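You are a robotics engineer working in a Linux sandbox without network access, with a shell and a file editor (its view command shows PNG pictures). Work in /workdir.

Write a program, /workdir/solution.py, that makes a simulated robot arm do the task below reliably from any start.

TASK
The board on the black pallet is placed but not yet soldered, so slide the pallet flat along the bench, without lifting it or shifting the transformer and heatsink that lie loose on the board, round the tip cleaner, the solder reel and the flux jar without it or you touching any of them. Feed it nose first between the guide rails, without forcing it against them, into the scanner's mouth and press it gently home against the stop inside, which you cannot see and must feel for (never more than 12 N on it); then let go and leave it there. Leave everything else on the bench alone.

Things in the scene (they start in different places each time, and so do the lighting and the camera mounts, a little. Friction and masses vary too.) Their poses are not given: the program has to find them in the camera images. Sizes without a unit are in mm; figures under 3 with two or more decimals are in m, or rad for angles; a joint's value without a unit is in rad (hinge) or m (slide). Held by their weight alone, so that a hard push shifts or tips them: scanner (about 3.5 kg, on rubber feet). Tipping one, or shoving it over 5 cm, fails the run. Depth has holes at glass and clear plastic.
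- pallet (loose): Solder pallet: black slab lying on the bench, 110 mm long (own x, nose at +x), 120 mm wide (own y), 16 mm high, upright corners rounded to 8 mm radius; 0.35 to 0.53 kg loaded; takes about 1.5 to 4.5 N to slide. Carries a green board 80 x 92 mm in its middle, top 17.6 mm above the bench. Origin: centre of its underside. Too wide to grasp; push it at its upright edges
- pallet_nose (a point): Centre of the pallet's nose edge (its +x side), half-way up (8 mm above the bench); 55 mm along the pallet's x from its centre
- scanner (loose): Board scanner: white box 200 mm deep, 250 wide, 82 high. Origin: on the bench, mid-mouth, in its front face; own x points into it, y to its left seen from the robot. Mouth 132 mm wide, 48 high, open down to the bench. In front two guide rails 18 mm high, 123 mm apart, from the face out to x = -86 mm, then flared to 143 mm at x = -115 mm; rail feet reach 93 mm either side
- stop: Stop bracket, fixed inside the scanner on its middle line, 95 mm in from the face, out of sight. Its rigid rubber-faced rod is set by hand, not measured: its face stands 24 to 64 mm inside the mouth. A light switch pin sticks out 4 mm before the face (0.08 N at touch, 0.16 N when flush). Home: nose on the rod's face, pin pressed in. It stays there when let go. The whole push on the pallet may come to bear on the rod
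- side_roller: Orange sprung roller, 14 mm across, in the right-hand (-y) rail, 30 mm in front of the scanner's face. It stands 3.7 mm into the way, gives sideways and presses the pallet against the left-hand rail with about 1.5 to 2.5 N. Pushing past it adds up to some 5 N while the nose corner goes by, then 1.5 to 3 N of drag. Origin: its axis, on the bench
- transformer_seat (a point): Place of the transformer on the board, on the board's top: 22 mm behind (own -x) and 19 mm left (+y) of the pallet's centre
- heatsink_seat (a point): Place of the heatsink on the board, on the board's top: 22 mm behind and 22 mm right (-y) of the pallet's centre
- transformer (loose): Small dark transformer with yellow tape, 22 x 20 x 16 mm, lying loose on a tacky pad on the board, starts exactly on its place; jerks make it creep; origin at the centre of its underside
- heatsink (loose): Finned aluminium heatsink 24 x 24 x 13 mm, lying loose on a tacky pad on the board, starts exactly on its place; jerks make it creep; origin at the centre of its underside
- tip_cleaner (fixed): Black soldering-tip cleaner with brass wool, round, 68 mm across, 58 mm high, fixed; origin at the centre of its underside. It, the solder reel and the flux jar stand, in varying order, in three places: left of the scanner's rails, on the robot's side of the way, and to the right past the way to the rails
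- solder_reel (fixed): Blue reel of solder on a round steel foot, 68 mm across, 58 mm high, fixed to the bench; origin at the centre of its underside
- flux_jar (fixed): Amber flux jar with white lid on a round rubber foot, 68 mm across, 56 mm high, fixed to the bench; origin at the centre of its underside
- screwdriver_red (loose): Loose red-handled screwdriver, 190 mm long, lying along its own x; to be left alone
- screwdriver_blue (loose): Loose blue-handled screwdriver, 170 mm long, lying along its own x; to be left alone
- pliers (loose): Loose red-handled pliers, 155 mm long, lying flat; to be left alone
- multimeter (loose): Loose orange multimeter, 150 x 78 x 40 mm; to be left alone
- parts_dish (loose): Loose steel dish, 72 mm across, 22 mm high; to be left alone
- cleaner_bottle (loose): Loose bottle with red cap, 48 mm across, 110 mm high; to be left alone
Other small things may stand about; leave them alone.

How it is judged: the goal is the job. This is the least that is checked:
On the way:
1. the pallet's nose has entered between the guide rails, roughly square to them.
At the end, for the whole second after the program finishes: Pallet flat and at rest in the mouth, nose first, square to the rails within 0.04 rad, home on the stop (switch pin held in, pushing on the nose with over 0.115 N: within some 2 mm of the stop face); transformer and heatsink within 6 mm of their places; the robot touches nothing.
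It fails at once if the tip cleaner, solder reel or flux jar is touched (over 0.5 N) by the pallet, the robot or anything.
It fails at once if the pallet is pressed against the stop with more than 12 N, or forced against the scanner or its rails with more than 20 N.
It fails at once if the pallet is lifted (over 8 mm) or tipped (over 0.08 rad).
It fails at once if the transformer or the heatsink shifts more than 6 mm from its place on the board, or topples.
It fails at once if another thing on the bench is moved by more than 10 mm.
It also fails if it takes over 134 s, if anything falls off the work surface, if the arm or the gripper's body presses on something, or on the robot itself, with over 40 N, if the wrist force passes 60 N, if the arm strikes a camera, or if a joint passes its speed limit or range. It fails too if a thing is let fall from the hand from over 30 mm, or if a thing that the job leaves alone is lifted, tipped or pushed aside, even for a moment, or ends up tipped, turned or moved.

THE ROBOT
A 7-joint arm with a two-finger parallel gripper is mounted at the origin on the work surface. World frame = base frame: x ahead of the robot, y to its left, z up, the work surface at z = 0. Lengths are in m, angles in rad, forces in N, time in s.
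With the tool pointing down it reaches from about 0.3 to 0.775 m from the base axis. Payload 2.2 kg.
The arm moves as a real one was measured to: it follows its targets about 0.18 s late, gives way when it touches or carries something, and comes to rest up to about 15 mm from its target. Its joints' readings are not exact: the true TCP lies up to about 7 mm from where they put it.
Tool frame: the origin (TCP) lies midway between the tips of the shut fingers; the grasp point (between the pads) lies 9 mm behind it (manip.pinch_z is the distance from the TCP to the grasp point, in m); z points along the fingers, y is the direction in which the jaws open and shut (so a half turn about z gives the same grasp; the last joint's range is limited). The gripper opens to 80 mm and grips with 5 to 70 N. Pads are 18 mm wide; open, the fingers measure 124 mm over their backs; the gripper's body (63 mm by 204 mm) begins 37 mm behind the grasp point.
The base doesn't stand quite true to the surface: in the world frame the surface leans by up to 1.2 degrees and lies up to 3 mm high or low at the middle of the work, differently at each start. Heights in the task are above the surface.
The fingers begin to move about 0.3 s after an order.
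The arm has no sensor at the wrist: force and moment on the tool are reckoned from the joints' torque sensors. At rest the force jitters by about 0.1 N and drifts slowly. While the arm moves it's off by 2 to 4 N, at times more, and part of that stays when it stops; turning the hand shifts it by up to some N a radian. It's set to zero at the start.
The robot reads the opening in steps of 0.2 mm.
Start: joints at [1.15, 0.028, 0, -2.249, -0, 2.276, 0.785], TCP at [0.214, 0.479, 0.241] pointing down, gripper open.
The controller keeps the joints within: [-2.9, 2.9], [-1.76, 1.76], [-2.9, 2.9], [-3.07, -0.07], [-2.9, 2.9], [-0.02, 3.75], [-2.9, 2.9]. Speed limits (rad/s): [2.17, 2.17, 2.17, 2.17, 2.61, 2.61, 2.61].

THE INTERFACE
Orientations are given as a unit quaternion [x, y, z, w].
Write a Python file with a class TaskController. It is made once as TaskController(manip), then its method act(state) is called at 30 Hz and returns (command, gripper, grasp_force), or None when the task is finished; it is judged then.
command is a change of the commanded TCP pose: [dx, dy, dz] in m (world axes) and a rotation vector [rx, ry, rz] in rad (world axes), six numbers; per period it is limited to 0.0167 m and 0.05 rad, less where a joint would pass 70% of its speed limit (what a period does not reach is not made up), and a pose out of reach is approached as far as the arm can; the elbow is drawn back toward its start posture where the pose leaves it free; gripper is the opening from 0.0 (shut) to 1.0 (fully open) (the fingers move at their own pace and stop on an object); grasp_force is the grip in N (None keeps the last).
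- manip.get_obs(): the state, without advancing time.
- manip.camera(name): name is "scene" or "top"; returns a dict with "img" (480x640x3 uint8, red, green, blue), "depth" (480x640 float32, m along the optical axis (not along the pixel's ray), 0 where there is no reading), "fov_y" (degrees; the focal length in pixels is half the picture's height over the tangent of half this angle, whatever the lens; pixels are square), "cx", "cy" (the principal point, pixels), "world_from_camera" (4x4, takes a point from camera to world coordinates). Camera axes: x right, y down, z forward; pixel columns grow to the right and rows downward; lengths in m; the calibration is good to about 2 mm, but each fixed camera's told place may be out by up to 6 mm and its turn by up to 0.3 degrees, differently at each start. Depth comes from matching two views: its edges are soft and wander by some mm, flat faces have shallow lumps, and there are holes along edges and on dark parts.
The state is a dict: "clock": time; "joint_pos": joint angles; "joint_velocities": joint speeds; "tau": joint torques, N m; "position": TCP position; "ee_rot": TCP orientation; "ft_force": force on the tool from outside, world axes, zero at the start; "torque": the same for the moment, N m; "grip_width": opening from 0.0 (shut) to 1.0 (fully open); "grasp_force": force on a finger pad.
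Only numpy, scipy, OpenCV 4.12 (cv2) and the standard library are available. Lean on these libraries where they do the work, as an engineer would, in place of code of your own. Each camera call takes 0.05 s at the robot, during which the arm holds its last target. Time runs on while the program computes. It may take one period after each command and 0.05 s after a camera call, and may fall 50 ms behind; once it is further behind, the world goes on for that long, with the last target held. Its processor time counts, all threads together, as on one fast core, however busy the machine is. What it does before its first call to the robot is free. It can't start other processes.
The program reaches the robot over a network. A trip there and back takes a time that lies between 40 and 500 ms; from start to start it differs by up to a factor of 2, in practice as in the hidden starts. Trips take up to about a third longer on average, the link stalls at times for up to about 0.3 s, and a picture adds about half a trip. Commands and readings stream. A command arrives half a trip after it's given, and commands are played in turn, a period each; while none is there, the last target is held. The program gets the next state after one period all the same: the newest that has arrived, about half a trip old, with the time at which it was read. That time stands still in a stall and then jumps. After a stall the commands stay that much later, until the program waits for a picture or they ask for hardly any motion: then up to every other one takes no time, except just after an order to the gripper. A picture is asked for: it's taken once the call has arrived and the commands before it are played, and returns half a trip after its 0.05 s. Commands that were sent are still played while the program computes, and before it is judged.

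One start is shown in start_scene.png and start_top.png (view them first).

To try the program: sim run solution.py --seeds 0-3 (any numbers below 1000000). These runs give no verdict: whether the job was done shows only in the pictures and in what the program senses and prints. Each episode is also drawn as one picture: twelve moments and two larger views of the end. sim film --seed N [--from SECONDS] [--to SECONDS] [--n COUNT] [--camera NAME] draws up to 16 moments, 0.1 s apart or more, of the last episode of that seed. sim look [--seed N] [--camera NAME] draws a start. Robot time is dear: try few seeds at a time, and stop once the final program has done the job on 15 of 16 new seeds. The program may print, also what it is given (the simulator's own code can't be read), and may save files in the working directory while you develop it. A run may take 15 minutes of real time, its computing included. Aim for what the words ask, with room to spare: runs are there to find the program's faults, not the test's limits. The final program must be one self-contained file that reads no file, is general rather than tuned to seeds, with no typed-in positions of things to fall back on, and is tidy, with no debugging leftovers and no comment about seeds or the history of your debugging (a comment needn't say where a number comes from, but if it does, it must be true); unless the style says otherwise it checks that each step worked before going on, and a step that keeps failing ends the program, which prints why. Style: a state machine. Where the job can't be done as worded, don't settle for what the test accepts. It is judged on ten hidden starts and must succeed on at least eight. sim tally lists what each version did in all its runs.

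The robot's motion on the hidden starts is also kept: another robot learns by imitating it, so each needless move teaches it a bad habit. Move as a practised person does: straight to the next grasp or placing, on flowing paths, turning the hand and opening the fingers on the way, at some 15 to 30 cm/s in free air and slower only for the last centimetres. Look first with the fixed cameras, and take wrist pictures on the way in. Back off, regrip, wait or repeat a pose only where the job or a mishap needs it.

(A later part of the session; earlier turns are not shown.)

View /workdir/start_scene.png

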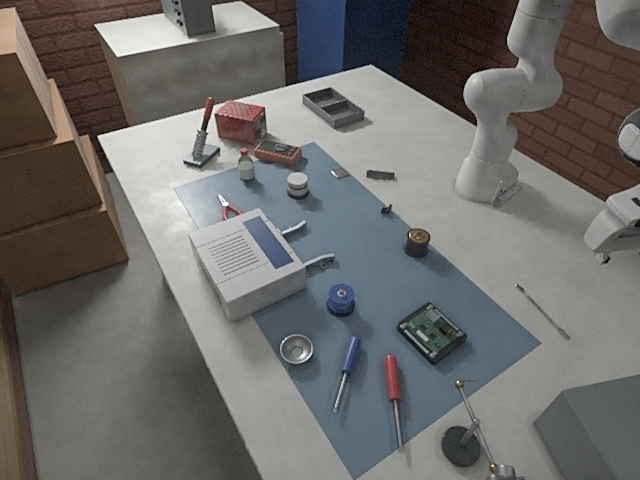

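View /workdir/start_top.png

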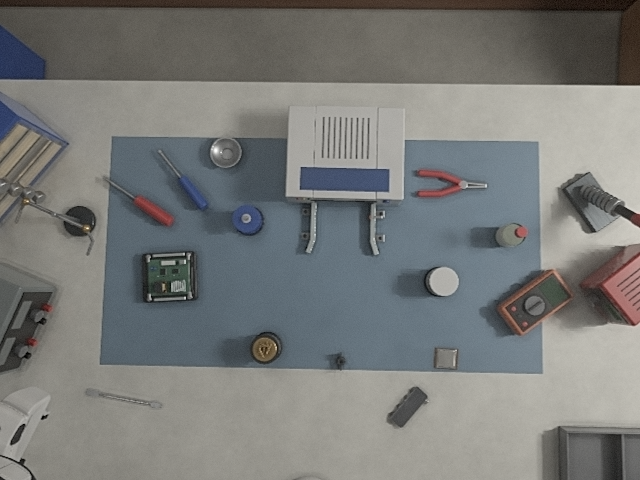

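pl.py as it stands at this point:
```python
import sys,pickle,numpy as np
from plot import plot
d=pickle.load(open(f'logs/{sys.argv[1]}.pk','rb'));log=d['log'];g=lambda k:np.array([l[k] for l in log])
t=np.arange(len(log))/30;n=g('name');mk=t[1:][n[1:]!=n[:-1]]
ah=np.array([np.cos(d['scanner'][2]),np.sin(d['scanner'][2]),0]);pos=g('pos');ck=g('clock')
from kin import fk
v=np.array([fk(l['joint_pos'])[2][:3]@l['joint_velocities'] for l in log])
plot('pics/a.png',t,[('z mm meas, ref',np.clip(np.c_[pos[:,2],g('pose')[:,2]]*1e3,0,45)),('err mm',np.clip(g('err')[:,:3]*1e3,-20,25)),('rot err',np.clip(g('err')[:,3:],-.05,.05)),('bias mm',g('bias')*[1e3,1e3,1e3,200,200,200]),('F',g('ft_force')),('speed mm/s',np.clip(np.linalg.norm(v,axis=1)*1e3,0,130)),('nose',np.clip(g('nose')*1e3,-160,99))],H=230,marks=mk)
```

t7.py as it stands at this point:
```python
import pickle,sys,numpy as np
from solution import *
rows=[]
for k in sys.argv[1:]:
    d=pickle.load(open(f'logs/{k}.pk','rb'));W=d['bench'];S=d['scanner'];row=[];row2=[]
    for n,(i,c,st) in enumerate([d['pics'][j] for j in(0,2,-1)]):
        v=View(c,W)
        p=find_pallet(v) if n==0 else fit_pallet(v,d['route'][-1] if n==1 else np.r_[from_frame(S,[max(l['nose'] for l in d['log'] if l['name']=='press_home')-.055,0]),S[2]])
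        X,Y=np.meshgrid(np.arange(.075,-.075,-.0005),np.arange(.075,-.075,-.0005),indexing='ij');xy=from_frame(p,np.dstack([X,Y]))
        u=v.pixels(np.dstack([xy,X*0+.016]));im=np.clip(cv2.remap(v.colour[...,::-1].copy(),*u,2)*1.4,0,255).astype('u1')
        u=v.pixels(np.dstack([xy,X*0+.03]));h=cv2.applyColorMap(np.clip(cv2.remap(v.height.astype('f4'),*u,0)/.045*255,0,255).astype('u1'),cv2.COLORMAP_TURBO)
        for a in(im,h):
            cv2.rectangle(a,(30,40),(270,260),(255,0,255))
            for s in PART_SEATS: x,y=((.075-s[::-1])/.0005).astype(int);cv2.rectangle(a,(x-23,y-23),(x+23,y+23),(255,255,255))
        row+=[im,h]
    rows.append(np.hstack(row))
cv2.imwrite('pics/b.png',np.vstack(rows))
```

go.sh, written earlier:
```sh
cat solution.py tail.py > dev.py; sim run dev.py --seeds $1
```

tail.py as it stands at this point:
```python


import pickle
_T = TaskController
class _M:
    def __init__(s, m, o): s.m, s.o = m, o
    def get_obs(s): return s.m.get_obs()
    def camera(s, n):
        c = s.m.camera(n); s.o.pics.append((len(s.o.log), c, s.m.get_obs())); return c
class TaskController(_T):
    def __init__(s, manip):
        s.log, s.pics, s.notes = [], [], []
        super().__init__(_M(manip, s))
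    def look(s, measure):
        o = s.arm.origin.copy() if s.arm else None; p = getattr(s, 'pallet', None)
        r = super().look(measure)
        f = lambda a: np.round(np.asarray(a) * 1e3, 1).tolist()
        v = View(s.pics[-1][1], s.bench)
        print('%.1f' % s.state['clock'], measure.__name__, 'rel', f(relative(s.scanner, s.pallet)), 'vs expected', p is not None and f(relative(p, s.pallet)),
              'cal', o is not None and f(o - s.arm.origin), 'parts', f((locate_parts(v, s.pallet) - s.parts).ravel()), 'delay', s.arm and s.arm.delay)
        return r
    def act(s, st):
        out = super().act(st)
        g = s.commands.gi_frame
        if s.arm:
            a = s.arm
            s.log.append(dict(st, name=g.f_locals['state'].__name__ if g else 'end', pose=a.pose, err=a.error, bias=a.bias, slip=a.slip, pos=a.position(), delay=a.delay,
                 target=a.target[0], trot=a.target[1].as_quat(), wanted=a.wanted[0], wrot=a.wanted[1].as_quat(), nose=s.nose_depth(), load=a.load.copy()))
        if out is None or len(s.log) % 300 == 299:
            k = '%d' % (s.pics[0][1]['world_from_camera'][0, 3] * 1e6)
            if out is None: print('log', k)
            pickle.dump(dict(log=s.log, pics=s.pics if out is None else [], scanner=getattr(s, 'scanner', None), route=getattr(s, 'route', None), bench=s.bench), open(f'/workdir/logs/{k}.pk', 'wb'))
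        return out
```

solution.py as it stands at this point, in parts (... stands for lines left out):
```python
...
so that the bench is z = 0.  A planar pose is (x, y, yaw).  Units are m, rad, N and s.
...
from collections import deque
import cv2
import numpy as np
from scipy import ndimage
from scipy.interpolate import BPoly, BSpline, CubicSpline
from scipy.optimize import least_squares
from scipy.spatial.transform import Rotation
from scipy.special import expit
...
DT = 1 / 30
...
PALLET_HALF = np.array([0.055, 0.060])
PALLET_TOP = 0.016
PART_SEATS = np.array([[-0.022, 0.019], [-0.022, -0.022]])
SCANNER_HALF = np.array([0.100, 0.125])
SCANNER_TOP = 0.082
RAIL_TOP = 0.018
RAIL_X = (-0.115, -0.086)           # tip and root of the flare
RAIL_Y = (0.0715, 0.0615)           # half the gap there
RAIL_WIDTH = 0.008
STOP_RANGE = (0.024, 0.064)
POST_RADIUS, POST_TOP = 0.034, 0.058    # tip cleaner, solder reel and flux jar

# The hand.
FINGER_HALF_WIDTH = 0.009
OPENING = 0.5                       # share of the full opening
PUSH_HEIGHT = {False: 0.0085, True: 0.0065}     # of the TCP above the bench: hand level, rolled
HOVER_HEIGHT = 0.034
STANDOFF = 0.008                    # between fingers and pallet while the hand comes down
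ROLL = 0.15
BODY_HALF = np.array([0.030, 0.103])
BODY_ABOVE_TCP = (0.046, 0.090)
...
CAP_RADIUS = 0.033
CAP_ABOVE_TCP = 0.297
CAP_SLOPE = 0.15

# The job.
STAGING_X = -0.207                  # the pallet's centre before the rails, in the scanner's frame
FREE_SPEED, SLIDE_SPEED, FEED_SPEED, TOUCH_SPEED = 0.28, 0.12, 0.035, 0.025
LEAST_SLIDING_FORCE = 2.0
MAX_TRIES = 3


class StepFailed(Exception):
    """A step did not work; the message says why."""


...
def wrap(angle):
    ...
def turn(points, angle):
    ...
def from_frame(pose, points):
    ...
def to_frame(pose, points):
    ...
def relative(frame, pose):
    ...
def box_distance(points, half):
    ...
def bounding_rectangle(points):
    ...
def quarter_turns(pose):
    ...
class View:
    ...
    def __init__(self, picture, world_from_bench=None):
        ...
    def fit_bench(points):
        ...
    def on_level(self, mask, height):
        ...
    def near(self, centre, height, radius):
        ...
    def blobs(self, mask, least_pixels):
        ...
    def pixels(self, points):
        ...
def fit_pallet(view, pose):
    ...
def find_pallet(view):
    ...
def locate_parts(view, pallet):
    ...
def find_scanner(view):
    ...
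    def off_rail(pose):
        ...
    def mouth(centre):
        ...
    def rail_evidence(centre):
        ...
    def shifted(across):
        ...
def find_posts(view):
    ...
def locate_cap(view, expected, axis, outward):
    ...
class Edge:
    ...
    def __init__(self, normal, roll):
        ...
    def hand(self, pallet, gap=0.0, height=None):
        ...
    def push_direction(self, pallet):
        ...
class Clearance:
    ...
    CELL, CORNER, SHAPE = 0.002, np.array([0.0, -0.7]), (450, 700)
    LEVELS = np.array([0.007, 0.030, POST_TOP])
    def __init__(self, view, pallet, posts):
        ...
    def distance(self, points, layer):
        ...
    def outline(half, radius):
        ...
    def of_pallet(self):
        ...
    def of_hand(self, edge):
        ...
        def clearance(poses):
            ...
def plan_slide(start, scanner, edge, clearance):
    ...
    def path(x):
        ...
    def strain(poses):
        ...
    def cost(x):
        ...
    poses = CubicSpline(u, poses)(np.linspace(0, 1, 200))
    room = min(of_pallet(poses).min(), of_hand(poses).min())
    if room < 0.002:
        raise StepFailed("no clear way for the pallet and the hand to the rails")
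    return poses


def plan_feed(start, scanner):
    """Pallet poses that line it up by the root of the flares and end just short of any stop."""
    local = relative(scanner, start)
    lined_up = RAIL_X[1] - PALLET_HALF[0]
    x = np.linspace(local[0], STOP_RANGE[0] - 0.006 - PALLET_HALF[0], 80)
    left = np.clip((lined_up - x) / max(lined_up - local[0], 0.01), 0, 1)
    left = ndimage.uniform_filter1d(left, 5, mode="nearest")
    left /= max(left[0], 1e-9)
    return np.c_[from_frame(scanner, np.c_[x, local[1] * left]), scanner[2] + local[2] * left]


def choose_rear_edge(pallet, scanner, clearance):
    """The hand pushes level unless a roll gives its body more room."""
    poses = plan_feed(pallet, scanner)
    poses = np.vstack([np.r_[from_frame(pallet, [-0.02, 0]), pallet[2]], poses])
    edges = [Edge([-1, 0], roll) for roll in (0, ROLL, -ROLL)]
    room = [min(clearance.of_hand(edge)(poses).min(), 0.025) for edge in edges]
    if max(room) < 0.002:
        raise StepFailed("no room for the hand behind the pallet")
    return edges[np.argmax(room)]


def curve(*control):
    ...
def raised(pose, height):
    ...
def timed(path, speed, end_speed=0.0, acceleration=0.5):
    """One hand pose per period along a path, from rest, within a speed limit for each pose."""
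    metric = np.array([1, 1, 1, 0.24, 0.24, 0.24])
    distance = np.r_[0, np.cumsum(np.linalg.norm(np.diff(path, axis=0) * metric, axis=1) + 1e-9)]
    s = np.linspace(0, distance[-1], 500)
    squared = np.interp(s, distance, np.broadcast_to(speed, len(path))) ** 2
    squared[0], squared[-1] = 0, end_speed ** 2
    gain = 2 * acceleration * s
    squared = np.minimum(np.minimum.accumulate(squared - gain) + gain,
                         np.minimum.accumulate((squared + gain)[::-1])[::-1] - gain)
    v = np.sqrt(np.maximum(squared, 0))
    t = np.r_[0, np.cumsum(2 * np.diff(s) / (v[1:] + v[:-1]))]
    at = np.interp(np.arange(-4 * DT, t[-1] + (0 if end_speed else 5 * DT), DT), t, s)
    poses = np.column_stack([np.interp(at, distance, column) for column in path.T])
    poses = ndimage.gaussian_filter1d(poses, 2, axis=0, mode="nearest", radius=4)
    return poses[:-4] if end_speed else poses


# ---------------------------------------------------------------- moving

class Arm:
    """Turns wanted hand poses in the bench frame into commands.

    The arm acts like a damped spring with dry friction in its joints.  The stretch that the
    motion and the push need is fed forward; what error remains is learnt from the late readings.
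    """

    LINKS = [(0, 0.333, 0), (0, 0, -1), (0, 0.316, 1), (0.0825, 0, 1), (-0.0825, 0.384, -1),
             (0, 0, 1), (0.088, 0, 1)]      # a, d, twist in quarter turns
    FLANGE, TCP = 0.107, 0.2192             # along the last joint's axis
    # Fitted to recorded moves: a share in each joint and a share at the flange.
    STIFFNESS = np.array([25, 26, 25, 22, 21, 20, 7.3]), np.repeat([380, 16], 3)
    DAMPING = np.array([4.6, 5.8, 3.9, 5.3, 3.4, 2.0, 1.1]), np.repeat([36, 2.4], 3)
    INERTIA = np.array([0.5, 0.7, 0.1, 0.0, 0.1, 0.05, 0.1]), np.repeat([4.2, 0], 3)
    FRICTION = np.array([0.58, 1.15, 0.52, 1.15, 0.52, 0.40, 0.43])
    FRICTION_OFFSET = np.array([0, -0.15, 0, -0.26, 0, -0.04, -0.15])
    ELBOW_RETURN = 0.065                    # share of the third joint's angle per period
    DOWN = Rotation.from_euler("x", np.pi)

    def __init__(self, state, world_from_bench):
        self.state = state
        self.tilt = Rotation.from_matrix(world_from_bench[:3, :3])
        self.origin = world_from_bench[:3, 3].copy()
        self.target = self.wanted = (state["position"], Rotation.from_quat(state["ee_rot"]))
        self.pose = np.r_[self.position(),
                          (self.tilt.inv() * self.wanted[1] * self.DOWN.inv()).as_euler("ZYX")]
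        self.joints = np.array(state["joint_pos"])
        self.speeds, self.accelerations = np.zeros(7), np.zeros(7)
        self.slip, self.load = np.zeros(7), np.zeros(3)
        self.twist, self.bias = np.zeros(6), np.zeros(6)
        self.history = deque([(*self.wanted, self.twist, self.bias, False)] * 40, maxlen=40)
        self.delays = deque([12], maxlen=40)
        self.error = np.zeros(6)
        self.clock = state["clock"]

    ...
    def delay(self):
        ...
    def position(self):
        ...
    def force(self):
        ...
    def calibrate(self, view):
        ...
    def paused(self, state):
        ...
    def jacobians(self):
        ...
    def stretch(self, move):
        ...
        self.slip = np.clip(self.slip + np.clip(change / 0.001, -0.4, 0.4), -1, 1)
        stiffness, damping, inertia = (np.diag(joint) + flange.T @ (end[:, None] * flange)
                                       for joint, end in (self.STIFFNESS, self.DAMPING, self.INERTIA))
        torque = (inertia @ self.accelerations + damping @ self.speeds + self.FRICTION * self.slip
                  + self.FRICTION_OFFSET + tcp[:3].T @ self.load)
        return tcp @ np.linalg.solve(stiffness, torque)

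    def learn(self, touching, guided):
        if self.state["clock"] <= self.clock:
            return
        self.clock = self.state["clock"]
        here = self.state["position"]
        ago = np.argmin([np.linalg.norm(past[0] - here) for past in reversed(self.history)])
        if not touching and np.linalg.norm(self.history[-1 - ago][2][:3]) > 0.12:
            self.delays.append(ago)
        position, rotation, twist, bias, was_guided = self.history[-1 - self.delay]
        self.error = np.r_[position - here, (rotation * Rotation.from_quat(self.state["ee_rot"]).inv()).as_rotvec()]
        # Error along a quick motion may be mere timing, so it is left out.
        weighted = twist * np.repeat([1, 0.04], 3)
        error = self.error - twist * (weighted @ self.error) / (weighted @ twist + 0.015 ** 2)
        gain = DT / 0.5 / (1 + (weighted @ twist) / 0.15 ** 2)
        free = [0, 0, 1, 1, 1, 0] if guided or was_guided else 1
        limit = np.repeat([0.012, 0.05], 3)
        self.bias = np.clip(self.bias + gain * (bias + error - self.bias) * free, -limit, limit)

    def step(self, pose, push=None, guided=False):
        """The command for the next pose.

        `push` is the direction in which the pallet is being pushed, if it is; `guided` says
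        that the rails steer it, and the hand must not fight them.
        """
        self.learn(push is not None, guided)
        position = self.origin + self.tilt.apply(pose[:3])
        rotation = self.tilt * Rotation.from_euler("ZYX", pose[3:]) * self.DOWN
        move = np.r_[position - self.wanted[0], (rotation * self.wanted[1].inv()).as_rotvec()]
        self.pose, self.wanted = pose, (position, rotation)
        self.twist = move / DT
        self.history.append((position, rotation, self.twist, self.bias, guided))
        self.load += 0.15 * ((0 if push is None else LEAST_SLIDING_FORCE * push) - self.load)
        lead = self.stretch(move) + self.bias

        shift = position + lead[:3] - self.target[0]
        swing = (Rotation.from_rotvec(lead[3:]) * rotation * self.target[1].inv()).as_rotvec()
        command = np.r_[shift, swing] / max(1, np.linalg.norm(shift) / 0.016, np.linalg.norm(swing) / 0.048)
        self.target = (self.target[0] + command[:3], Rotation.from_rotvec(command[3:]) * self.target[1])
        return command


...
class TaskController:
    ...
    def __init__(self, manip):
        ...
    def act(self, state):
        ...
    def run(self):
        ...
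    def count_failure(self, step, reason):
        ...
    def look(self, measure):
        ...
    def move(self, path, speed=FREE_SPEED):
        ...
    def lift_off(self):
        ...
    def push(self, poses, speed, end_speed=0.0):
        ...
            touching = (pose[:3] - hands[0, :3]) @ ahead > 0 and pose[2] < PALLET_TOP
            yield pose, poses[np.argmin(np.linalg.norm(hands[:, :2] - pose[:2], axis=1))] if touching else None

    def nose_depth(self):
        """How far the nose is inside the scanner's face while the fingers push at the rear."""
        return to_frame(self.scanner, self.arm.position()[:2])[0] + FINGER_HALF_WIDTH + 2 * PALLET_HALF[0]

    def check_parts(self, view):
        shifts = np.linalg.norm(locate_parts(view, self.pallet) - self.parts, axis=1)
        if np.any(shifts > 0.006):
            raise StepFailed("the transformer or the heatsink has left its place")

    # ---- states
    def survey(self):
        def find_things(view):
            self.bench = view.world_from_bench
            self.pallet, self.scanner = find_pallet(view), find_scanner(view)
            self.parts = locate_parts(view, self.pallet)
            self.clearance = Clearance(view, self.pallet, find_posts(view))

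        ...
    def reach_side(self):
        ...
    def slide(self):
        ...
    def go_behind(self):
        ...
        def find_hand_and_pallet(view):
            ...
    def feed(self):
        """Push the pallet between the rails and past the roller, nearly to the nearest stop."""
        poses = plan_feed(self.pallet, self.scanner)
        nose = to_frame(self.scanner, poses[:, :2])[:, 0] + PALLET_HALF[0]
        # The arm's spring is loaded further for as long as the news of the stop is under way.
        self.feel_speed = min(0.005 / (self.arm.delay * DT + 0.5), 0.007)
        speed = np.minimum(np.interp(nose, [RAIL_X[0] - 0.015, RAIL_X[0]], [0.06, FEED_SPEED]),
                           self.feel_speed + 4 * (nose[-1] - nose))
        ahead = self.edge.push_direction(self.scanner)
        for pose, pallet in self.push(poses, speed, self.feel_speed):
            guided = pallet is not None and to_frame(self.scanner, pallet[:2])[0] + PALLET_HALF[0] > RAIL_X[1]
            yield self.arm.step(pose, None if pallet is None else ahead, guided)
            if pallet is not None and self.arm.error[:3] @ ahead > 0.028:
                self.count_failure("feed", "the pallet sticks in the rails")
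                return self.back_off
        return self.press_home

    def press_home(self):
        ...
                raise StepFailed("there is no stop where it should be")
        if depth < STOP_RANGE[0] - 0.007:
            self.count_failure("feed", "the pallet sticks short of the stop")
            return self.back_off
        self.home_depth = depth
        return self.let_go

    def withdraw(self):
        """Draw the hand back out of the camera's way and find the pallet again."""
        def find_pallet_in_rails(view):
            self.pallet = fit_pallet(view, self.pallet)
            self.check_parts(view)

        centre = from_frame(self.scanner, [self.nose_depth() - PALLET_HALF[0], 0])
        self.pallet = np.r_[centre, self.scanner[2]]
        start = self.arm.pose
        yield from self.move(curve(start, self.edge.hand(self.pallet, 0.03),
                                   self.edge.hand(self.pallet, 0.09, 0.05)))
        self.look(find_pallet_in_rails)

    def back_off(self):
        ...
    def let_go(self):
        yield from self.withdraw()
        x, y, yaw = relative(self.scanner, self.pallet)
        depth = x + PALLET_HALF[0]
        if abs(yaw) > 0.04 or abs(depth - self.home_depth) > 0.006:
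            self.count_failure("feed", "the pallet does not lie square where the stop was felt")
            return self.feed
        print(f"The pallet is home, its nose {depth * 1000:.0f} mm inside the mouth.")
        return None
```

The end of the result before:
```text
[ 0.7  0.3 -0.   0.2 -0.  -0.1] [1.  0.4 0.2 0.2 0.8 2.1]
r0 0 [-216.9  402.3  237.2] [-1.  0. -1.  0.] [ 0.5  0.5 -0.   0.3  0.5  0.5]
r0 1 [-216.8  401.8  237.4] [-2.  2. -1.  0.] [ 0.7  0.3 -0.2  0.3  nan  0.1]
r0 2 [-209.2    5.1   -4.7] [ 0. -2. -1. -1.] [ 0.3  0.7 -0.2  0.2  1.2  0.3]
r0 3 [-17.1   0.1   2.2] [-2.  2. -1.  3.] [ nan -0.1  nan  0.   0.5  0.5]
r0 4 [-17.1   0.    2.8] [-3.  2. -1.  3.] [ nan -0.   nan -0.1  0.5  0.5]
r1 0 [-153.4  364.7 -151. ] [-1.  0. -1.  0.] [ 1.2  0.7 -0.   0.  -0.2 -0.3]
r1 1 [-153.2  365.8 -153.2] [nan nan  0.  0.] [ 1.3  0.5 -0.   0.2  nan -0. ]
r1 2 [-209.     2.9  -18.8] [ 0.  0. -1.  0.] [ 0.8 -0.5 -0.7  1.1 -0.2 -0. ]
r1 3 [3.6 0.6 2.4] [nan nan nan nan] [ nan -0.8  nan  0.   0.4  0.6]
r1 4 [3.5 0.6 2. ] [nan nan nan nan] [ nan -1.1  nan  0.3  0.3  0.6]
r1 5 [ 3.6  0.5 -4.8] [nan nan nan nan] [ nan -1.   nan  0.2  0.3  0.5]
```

```bash
cd /workdir; cat > ed.py <<'E'
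s=open('p2.py').read()
def rep(a,b):
    global s
    assert a in s,a
    s=s.replace(a,b)
rep("DBG={}\n","");rep("    DBG.update(r=fit.fun/weight,p=points,n=normals)\n","")
rep("            self.parts = locate_parts(view, self.pallet)\n","")
rep("- self.parts, axis=1)","- PART_SEATS, axis=1)")
rep('''            patch = cv2.remap(greenness, cols, rows, cv2.INTER_LINEAR)
            square = cv2.GaussianBlur(patch, (0, 0), 1.0)
            score = ndimage.uniform_filter(square, side)
''','''            score = ndimage.uniform_filter(cv2.remap(greenness, cols, rows, cv2.INTER_LINEAR), side)
''')
rep('''    DOWN = Rotation.from_euler("x", np.pi)
''','''    DOWN = Rotation.from_euler("x", np.pi)
    # The directions in which errors are corrected.
    ALL, HEIGHT_AND_TILT, NONE = np.ones(6), np.array([0, 0, 1, 1, 1, 0]), np.zeros(6)
''')
rep("self.bias, False)]","self.bias, self.ALL)]")
rep("def learn(self, touching, guided)","def learn(self, touching, correct)")
rep("bias, was_guided =","bias, corrected =")
rep("        free = [0, 0, 1, 1, 1, 0] if guided or was_guided else 1\n","")
rep("* free, -limit","* correct * corrected, -limit")
rep("push=None, guided=False):","push=None, correct=ALL):")
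rep('''        """The command for the next pose.

        `push` is the direction in which the pallet is being pushed, if it is; `guided` says
        that the rails steer it, and the hand must not fight them.
        """
        self.learn(push is not None, guided)''','''        """The command for the next pose; `push` is the direction in which the pallet is pushed, if it is."""
        self.learn(push is not None, correct)''')
rep("self.bias, guided))","self.bias, correct))")
a=s.index("def plan_feed");b=s.index("def choose_rear_edge")
s=s[:a]+'''def plan_feed(start, scanner):
    """Pallet poses that line it up by the root of the flares and end just short of any stop."""
    x, y, yaw = relative(scanner, start)
    lined_up, short_of_stop = RAIL_X[1] - PALLET_HALF[0], STOP_RANGE[0] - 0.005 - PALLET_HALF[0]
    if x > short_of_stop - 0.005:
        along = np.linspace(x - 0.007, x - 0.004, 200)
    else:
        along = np.linspace(x, short_of_stop, 200)
    left = np.clip((lined_up - along) / max(lined_up - x, 0.01), 0, 1)
    left = ndimage.uniform_filter1d(left, 13, mode="nearest")
    across = y * left + RAIL_PLAY * (1 - left)
    return np.c_[from_frame(scanner, np.c_[along, across]), scanner[2] + yaw * left]


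'''+s[b:]
rep("STOP_RANGE =","RAIL_PLAY = 0.001                   # how far left of the middle the pallet is aimed, as the roller will put it\nROLLER_X = -0.030\nSTOP_RANGE =")
rep("MAX_TRIES = 3","PRESS_STRETCH = 0.0036              # of the arm at the stop, beyond that of sliding: 2 to 3 N\nMAX_TRIES = 3")
a=s.index("        # The arm's spring is loaded further");b=s.index("    def withdraw")
s=s[:a]+'''        # The target runs on for as long as the news of the stop is under way.
        self.feel_speed = min(0.7 * PRESS_STRETCH / (max(self.arm.delay, 1) * DT), 0.008)
        speed = np.minimum(np.interp(nose, [RAIL_X[0] - 0.015, RAIL_X[0]], [0.06, FEED_SPEED]),
                           self.feel_speed + 4 * (nose[-1] - nose))
        ahead = self.edge.push_direction(self.scanner)
        for pose, pallet in self.push(poses, speed, self.feel_speed):
            if pallet is None:
                yield self.arm.step(pose)
                continue
            # Once the rails steer the pallet, the hand must not fight them.
            in_rails = to_frame(self.scanner, pallet[:2])[0] + PALLET_HALF[0] > RAIL_X[1]
            yield self.arm.step(pose, ahead, Arm.HEIGHT_AND_TILT if in_rails else Arm.ALL)
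            at_roller = self.nose_depth() > ROLLER_X - 0.015
            if self.held_back(ahead, 0.024 if at_roller else 0.014):
                self.count_failure("feed", "the pallet sticks in the rails")
                return self.back_off
        return self.press_home

    def press_home(self):
        """Creep on until the hand stands still although its target is well ahead of it.

        The target is never let further ahead of the hand than it is in free sliding plus
        PRESS_STRETCH, which bounds the force on the stop however late the readings come.
        """
        ahead = self.edge.push_direction(self.scanner)
        latency = self.arm.delay * DT
        slack = PRESS_STRETCH - self.feel_speed * latency
        sliding_lead, depth, moved_at = np.inf, self.nose_depth(), self.state["clock"]
        while self.state["clock"] - moved_at < PRESS_STRETCH / self.feel_speed + 0.4:
            lead = (self.arm.pose[:3] - self.arm.position()) @ ahead
            advance = self.nose_depth() - depth
            if advance > 0.0004:
                depth, moved_at = depth + advance, self.state["clock"]
                sliding_lead += 0.1 * advance
            sliding_lead = min(sliding_lead, lead)
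            if depth > STOP_RANGE[1] + 0.012:
                yield from self.withdraw()
                raise StepFailed("there is no stop where it should be")
            step = np.clip(sliding_lead + slack - lead, 0, self.feel_speed * DT)
            yield self.arm.step(self.arm.pose + np.r_[ahead * step, 0, 0, 0], ahead, Arm.NONE)
        if depth < STOP_RANGE[0] - 0.006:
            self.count_failure("feed", "the pallet sticks short of the stop")
            return self.back_off
        self.home_depth = depth
        return self.let_go

'''+s[b:]
rep('''    def check_parts''','''    def held_back(self, direction, limit):
        """Whether the hand lags more than `limit` behind, allowing for a stall of the link."""
        return self.arm.error[:3] @ direction > limit + 0.3 * np.linalg.norm(self.arm.twist[:3])

    def check_parts''')
rep("abs(depth - self.home_depth) > 0.006","abs(depth - self.home_depth) > 0.010")
open('solution.py','w').write(s)
E
python3 ed.py; sed -i 's/ - s.parts)/ - PART_SEATS)/' tail.py
python3 - <<'E'
s=open('/workdir/tail.py').read()
s=s.replace("if out is None: print('log', k)","""if out is None:
                L = [l for l in s.log if l['name'] == 'press_home']; F = [l for l in s.log if l['name'] == 'feed' and l['pose'][2] < .009]; S = [l for l in s.log if l['name'] == 'slide' and l['pose'][2] < .0066][12:]
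                r = lambda a: np.round(np.asarray(a) * 1e3, 1).tolist()
                if S: print('slide z', r([min(l['pos'][2] for l in S), max(l['pos'][2] for l in S)]), 'x err', r(max(abs(l['err'][0]) for l in S)), 'end', r(S[-1]['err'][:2]))
                if L: print('felt', r(s.home_depth), 'roll', s.edge.roll, 'feed err', r(max(l['err'][0] for l in F)), 'press err', r([L[len(L) // 4]['err'][0], L[-1]['err'][0]]), 'Fx', np.round([np.mean([l['ft_force'][0] for l in F[:12]]), L[len(L) // 4]['ft_force'][0], L[-1]['ft_force'][0]], 1))
                print('log', k)""")
open('/workdir/tail.py','w').write(s)
E
python3 off.py && sh go.sh 2-5
```

```text
The pallet is home, its nose 50 mm inside the mouth.
0 12 T 27.7 slide max [1.404 2.327 1.513 6.199 3.117 4.287] end [ 0.001 -1.789] feed [ 2.27   4.269  5.993 28.336  1.829] peak 7.0 dl 11
The pallet is home, its nose 50 mm inside the mouth.
1 18 T 32.7 slide max [ 1.395  7.09   2.072 13.371  4.447  6.723] end [ 0.948 -3.823] feed [ 3.125  4.792  4.27  34.16   4.159] peak 9.6 dl 17
The pallet is home, its nose 50 mm inside the mouth.
16 6 T 25.2 slide max [1.262 2.783 1.325 7.713 4.427 9.268] end [0.72  0.492] feed [ 0.968  3.863  3.919 23.801  1.035] peak 5.0 dl 5
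The pallet is home, its nose 24 mm inside the mouth.
29 18 T 26.7 slide max [1.677 1.441 1.903 4.255 3.107 8.399] end [0.548 0.134] feed [ 2.192  4.168  5.523 29.055  9.262] peak 5.8 dl 17
seed 2: ran (32.67 s, 0.47 s of it while the program computed)
  peaks (forces smoothed over 0.04 s; joint_speed as a share of its limit): {'wrist_N': 6.14, 'joint_speed': 0.37}
  printed:
    0.5 find_things rel [-210.2, 394.5, -121.6] vs expected False cal False parts [0.0, 0.0, -1.0, 1.0] delay None
    3.8 calibrate rel [-210.2, 394.5, -121.6] vs expected [0.0, 0.0, 0.0] cal [3.2, 0.7, -2.4] parts [nan, nan, 0.0, 0.0] delay 15
    12.5 find_hand_and_pallet rel [-208.0, 3.0, -8.5] vs expected [-0.7, 3.0, -8.6] cal [-1.1, -0.3, 1.6] parts [0.0, -3.0, nan, nan] delay 15
    31.1 find_pallet_in_rails rel [3.9, -0.3, -2.1] vs expected [-4.1, -0.3, -2.1] cal [0.0, 0.0, 0.0] parts [nan, nan, 0.0, 3.0] delay 15
    The pallet is home, its nose 59 mm inside the mouth.
    slide z [4.9, 9.8] x err 1.3 end [0.9, 2.3]
    felt 62.7 roll 0 feed err 3.7 press err [-0.9, 3.0] Fx [-2.  -4.9 -6.1]
    log 468955
seed 3: ran (27.47 s, 0.46 s of it while the program computed)
  peaks (forces smoothed over 0.04 s; joint_speed as a share of its limit): {'wrist_N': 6.88, 'joint_speed': 0.36}
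  printed:
    0.3 find_things rel [-182.2, 408.1, -183.1] vs expected False cal False parts [1.0, -1.0, 0.0, 0.0] delay None
    3.2 calibrate rel [-182.2, 408.1, -183.1] vs expected [0.0, 0.0, 0.0] cal [0.0, -3.8, -1.6] parts [nan, nan, 0.0, 0.0] delay 10
    11.9 find_hand_and_pallet rel [-204.8, 4.1, -4.9] vs expected [0.8, 4.1, -4.7] cal [-0.4, 0.9, 4.2] parts [0.0, -3.0, 0.0, -1.0] delay 10
    25.9 find_pallet_in_rails rel [-3.7, -0.6, -5.3] vs expected [-4.3, -0.6, -5.3] cal [0.0, 0.0, 0.0] parts [-1.0, 2.0, 0.0, 4.0] delay 10
    The pallet is home, its nose 51 mm inside the mouth.
    slide z [5.3, 6.8] x err 1.3 end [0.2, 0.4]
    felt 55.4 roll 0 feed err 5.3 press err [0.3, 4.3] Fx [-0.3 -3.7 -5. ]
    log 478001
seed 4: ran (28.23 s, 0.49 s of it while the program computed)
  peaks (forces smoothed over 0.04 s; joint_speed as a share of its limit): {'wrist_N': 5.09, 'joint_speed': 0.4}
  printed:
    0.3 find_things rel [-223.7, 356.3, -54.1] vs expected False cal False parts [0.0, -1.0, -1.0, 0.0] delay None
    3.4 calibrate rel [-223.7, 356.3, -54.1] vs expected [0.0, 0.0, 0.0] cal [-1.2, -0.0, -7.8] parts [nan, nan, -1.0, 0.0] delay 10
    11.6 find_hand_and_pallet rel [-207.2, 3.5, -3.9] vs expected [-0.3, 3.5, -4.1] cal [-0.5, 2.0, 1.7] parts [0.0, -3.0, -1.0, -2.0] delay 10
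    26.7 find_pallet_in_rails rel [2.1, -0.7, -8.6] vs expected [-6.3, -0.7, -8.6] cal [0.0, 0.0, 0.0] parts [-1.0, 2.0, 0.0, 3.0] delay 10
    The pallet is home, its nose 57 mm inside the mouth.
    slide z [4.8, 7.3] x err 3.9 end [0.7, -0.3]
    felt 63.4 roll 0 feed err 2.1 press err [-1.3, 2.8] Fx [ 1.7 -0.2 -4. ]
    log 506132
seed 5: ran (27.84 s, 0.41 s of it while the program computed)
  peaks (forces smoothed over 0.04 s; joint_speed as a share of its limit): {'wrist_N': 6.11, 'joint_speed': 0.36}
  printed:
    0.5 find_things rel [-230.7, 344.8, -180.4] vs expected False cal False parts [1.0, -2.0, 1.0, -1.0] delay None
    3.4 calibrate rel [-230.7, 344.8, -180.4] vs expected [0.0, 0.0, 0.0] cal [1.6, -0.2, -8.6] parts [nan, nan, 1.0, -1.0] delay 10
    12.0 find_hand_and_pallet rel [-204.8, 3.1, -3.7] vs expected [-0.3, 3.1, -4.0] cal [-3.6, -0.1, 1.5] parts [-1.0, -1.0, -2.0, 1.0] delay 10
    26.3 find_pallet_in_rails rel [1.7, 0.5, -2.0] vs expected [-1.9, 0.5, -2.0] cal [0.0, 0.0, 0.0] parts [-1.0, 3.0, 0.0, 3.0] delay 10
    The pallet is home, its nose 57 mm inside the mouth.
    slide z [5.0, 7.8] x err 1.1 end [-0.1, -1.2]
    felt 58.7 roll 0.15 feed err 2.0 press err [-0.6, 3.2] Fx [ 4.4  2.6 -2.2]
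    log 479586
seed 2 drawn, picture: /workdir/pics/film_41_2.png
seed 3 drawn, picture: /workdir/pics/film_41_3.png
seed 4 drawn, picture: /workdir/pics/film_41_4.png
seed 5 drawn, picture: /workdir/pics/film_41_5.png
4 run
```

```bash
cd /workdir; python3 pl.py 468955; python3 t7.py 468955 478001 506132 479586
```

View /workdir/pics/a.png

View /workdir/pics/b.png

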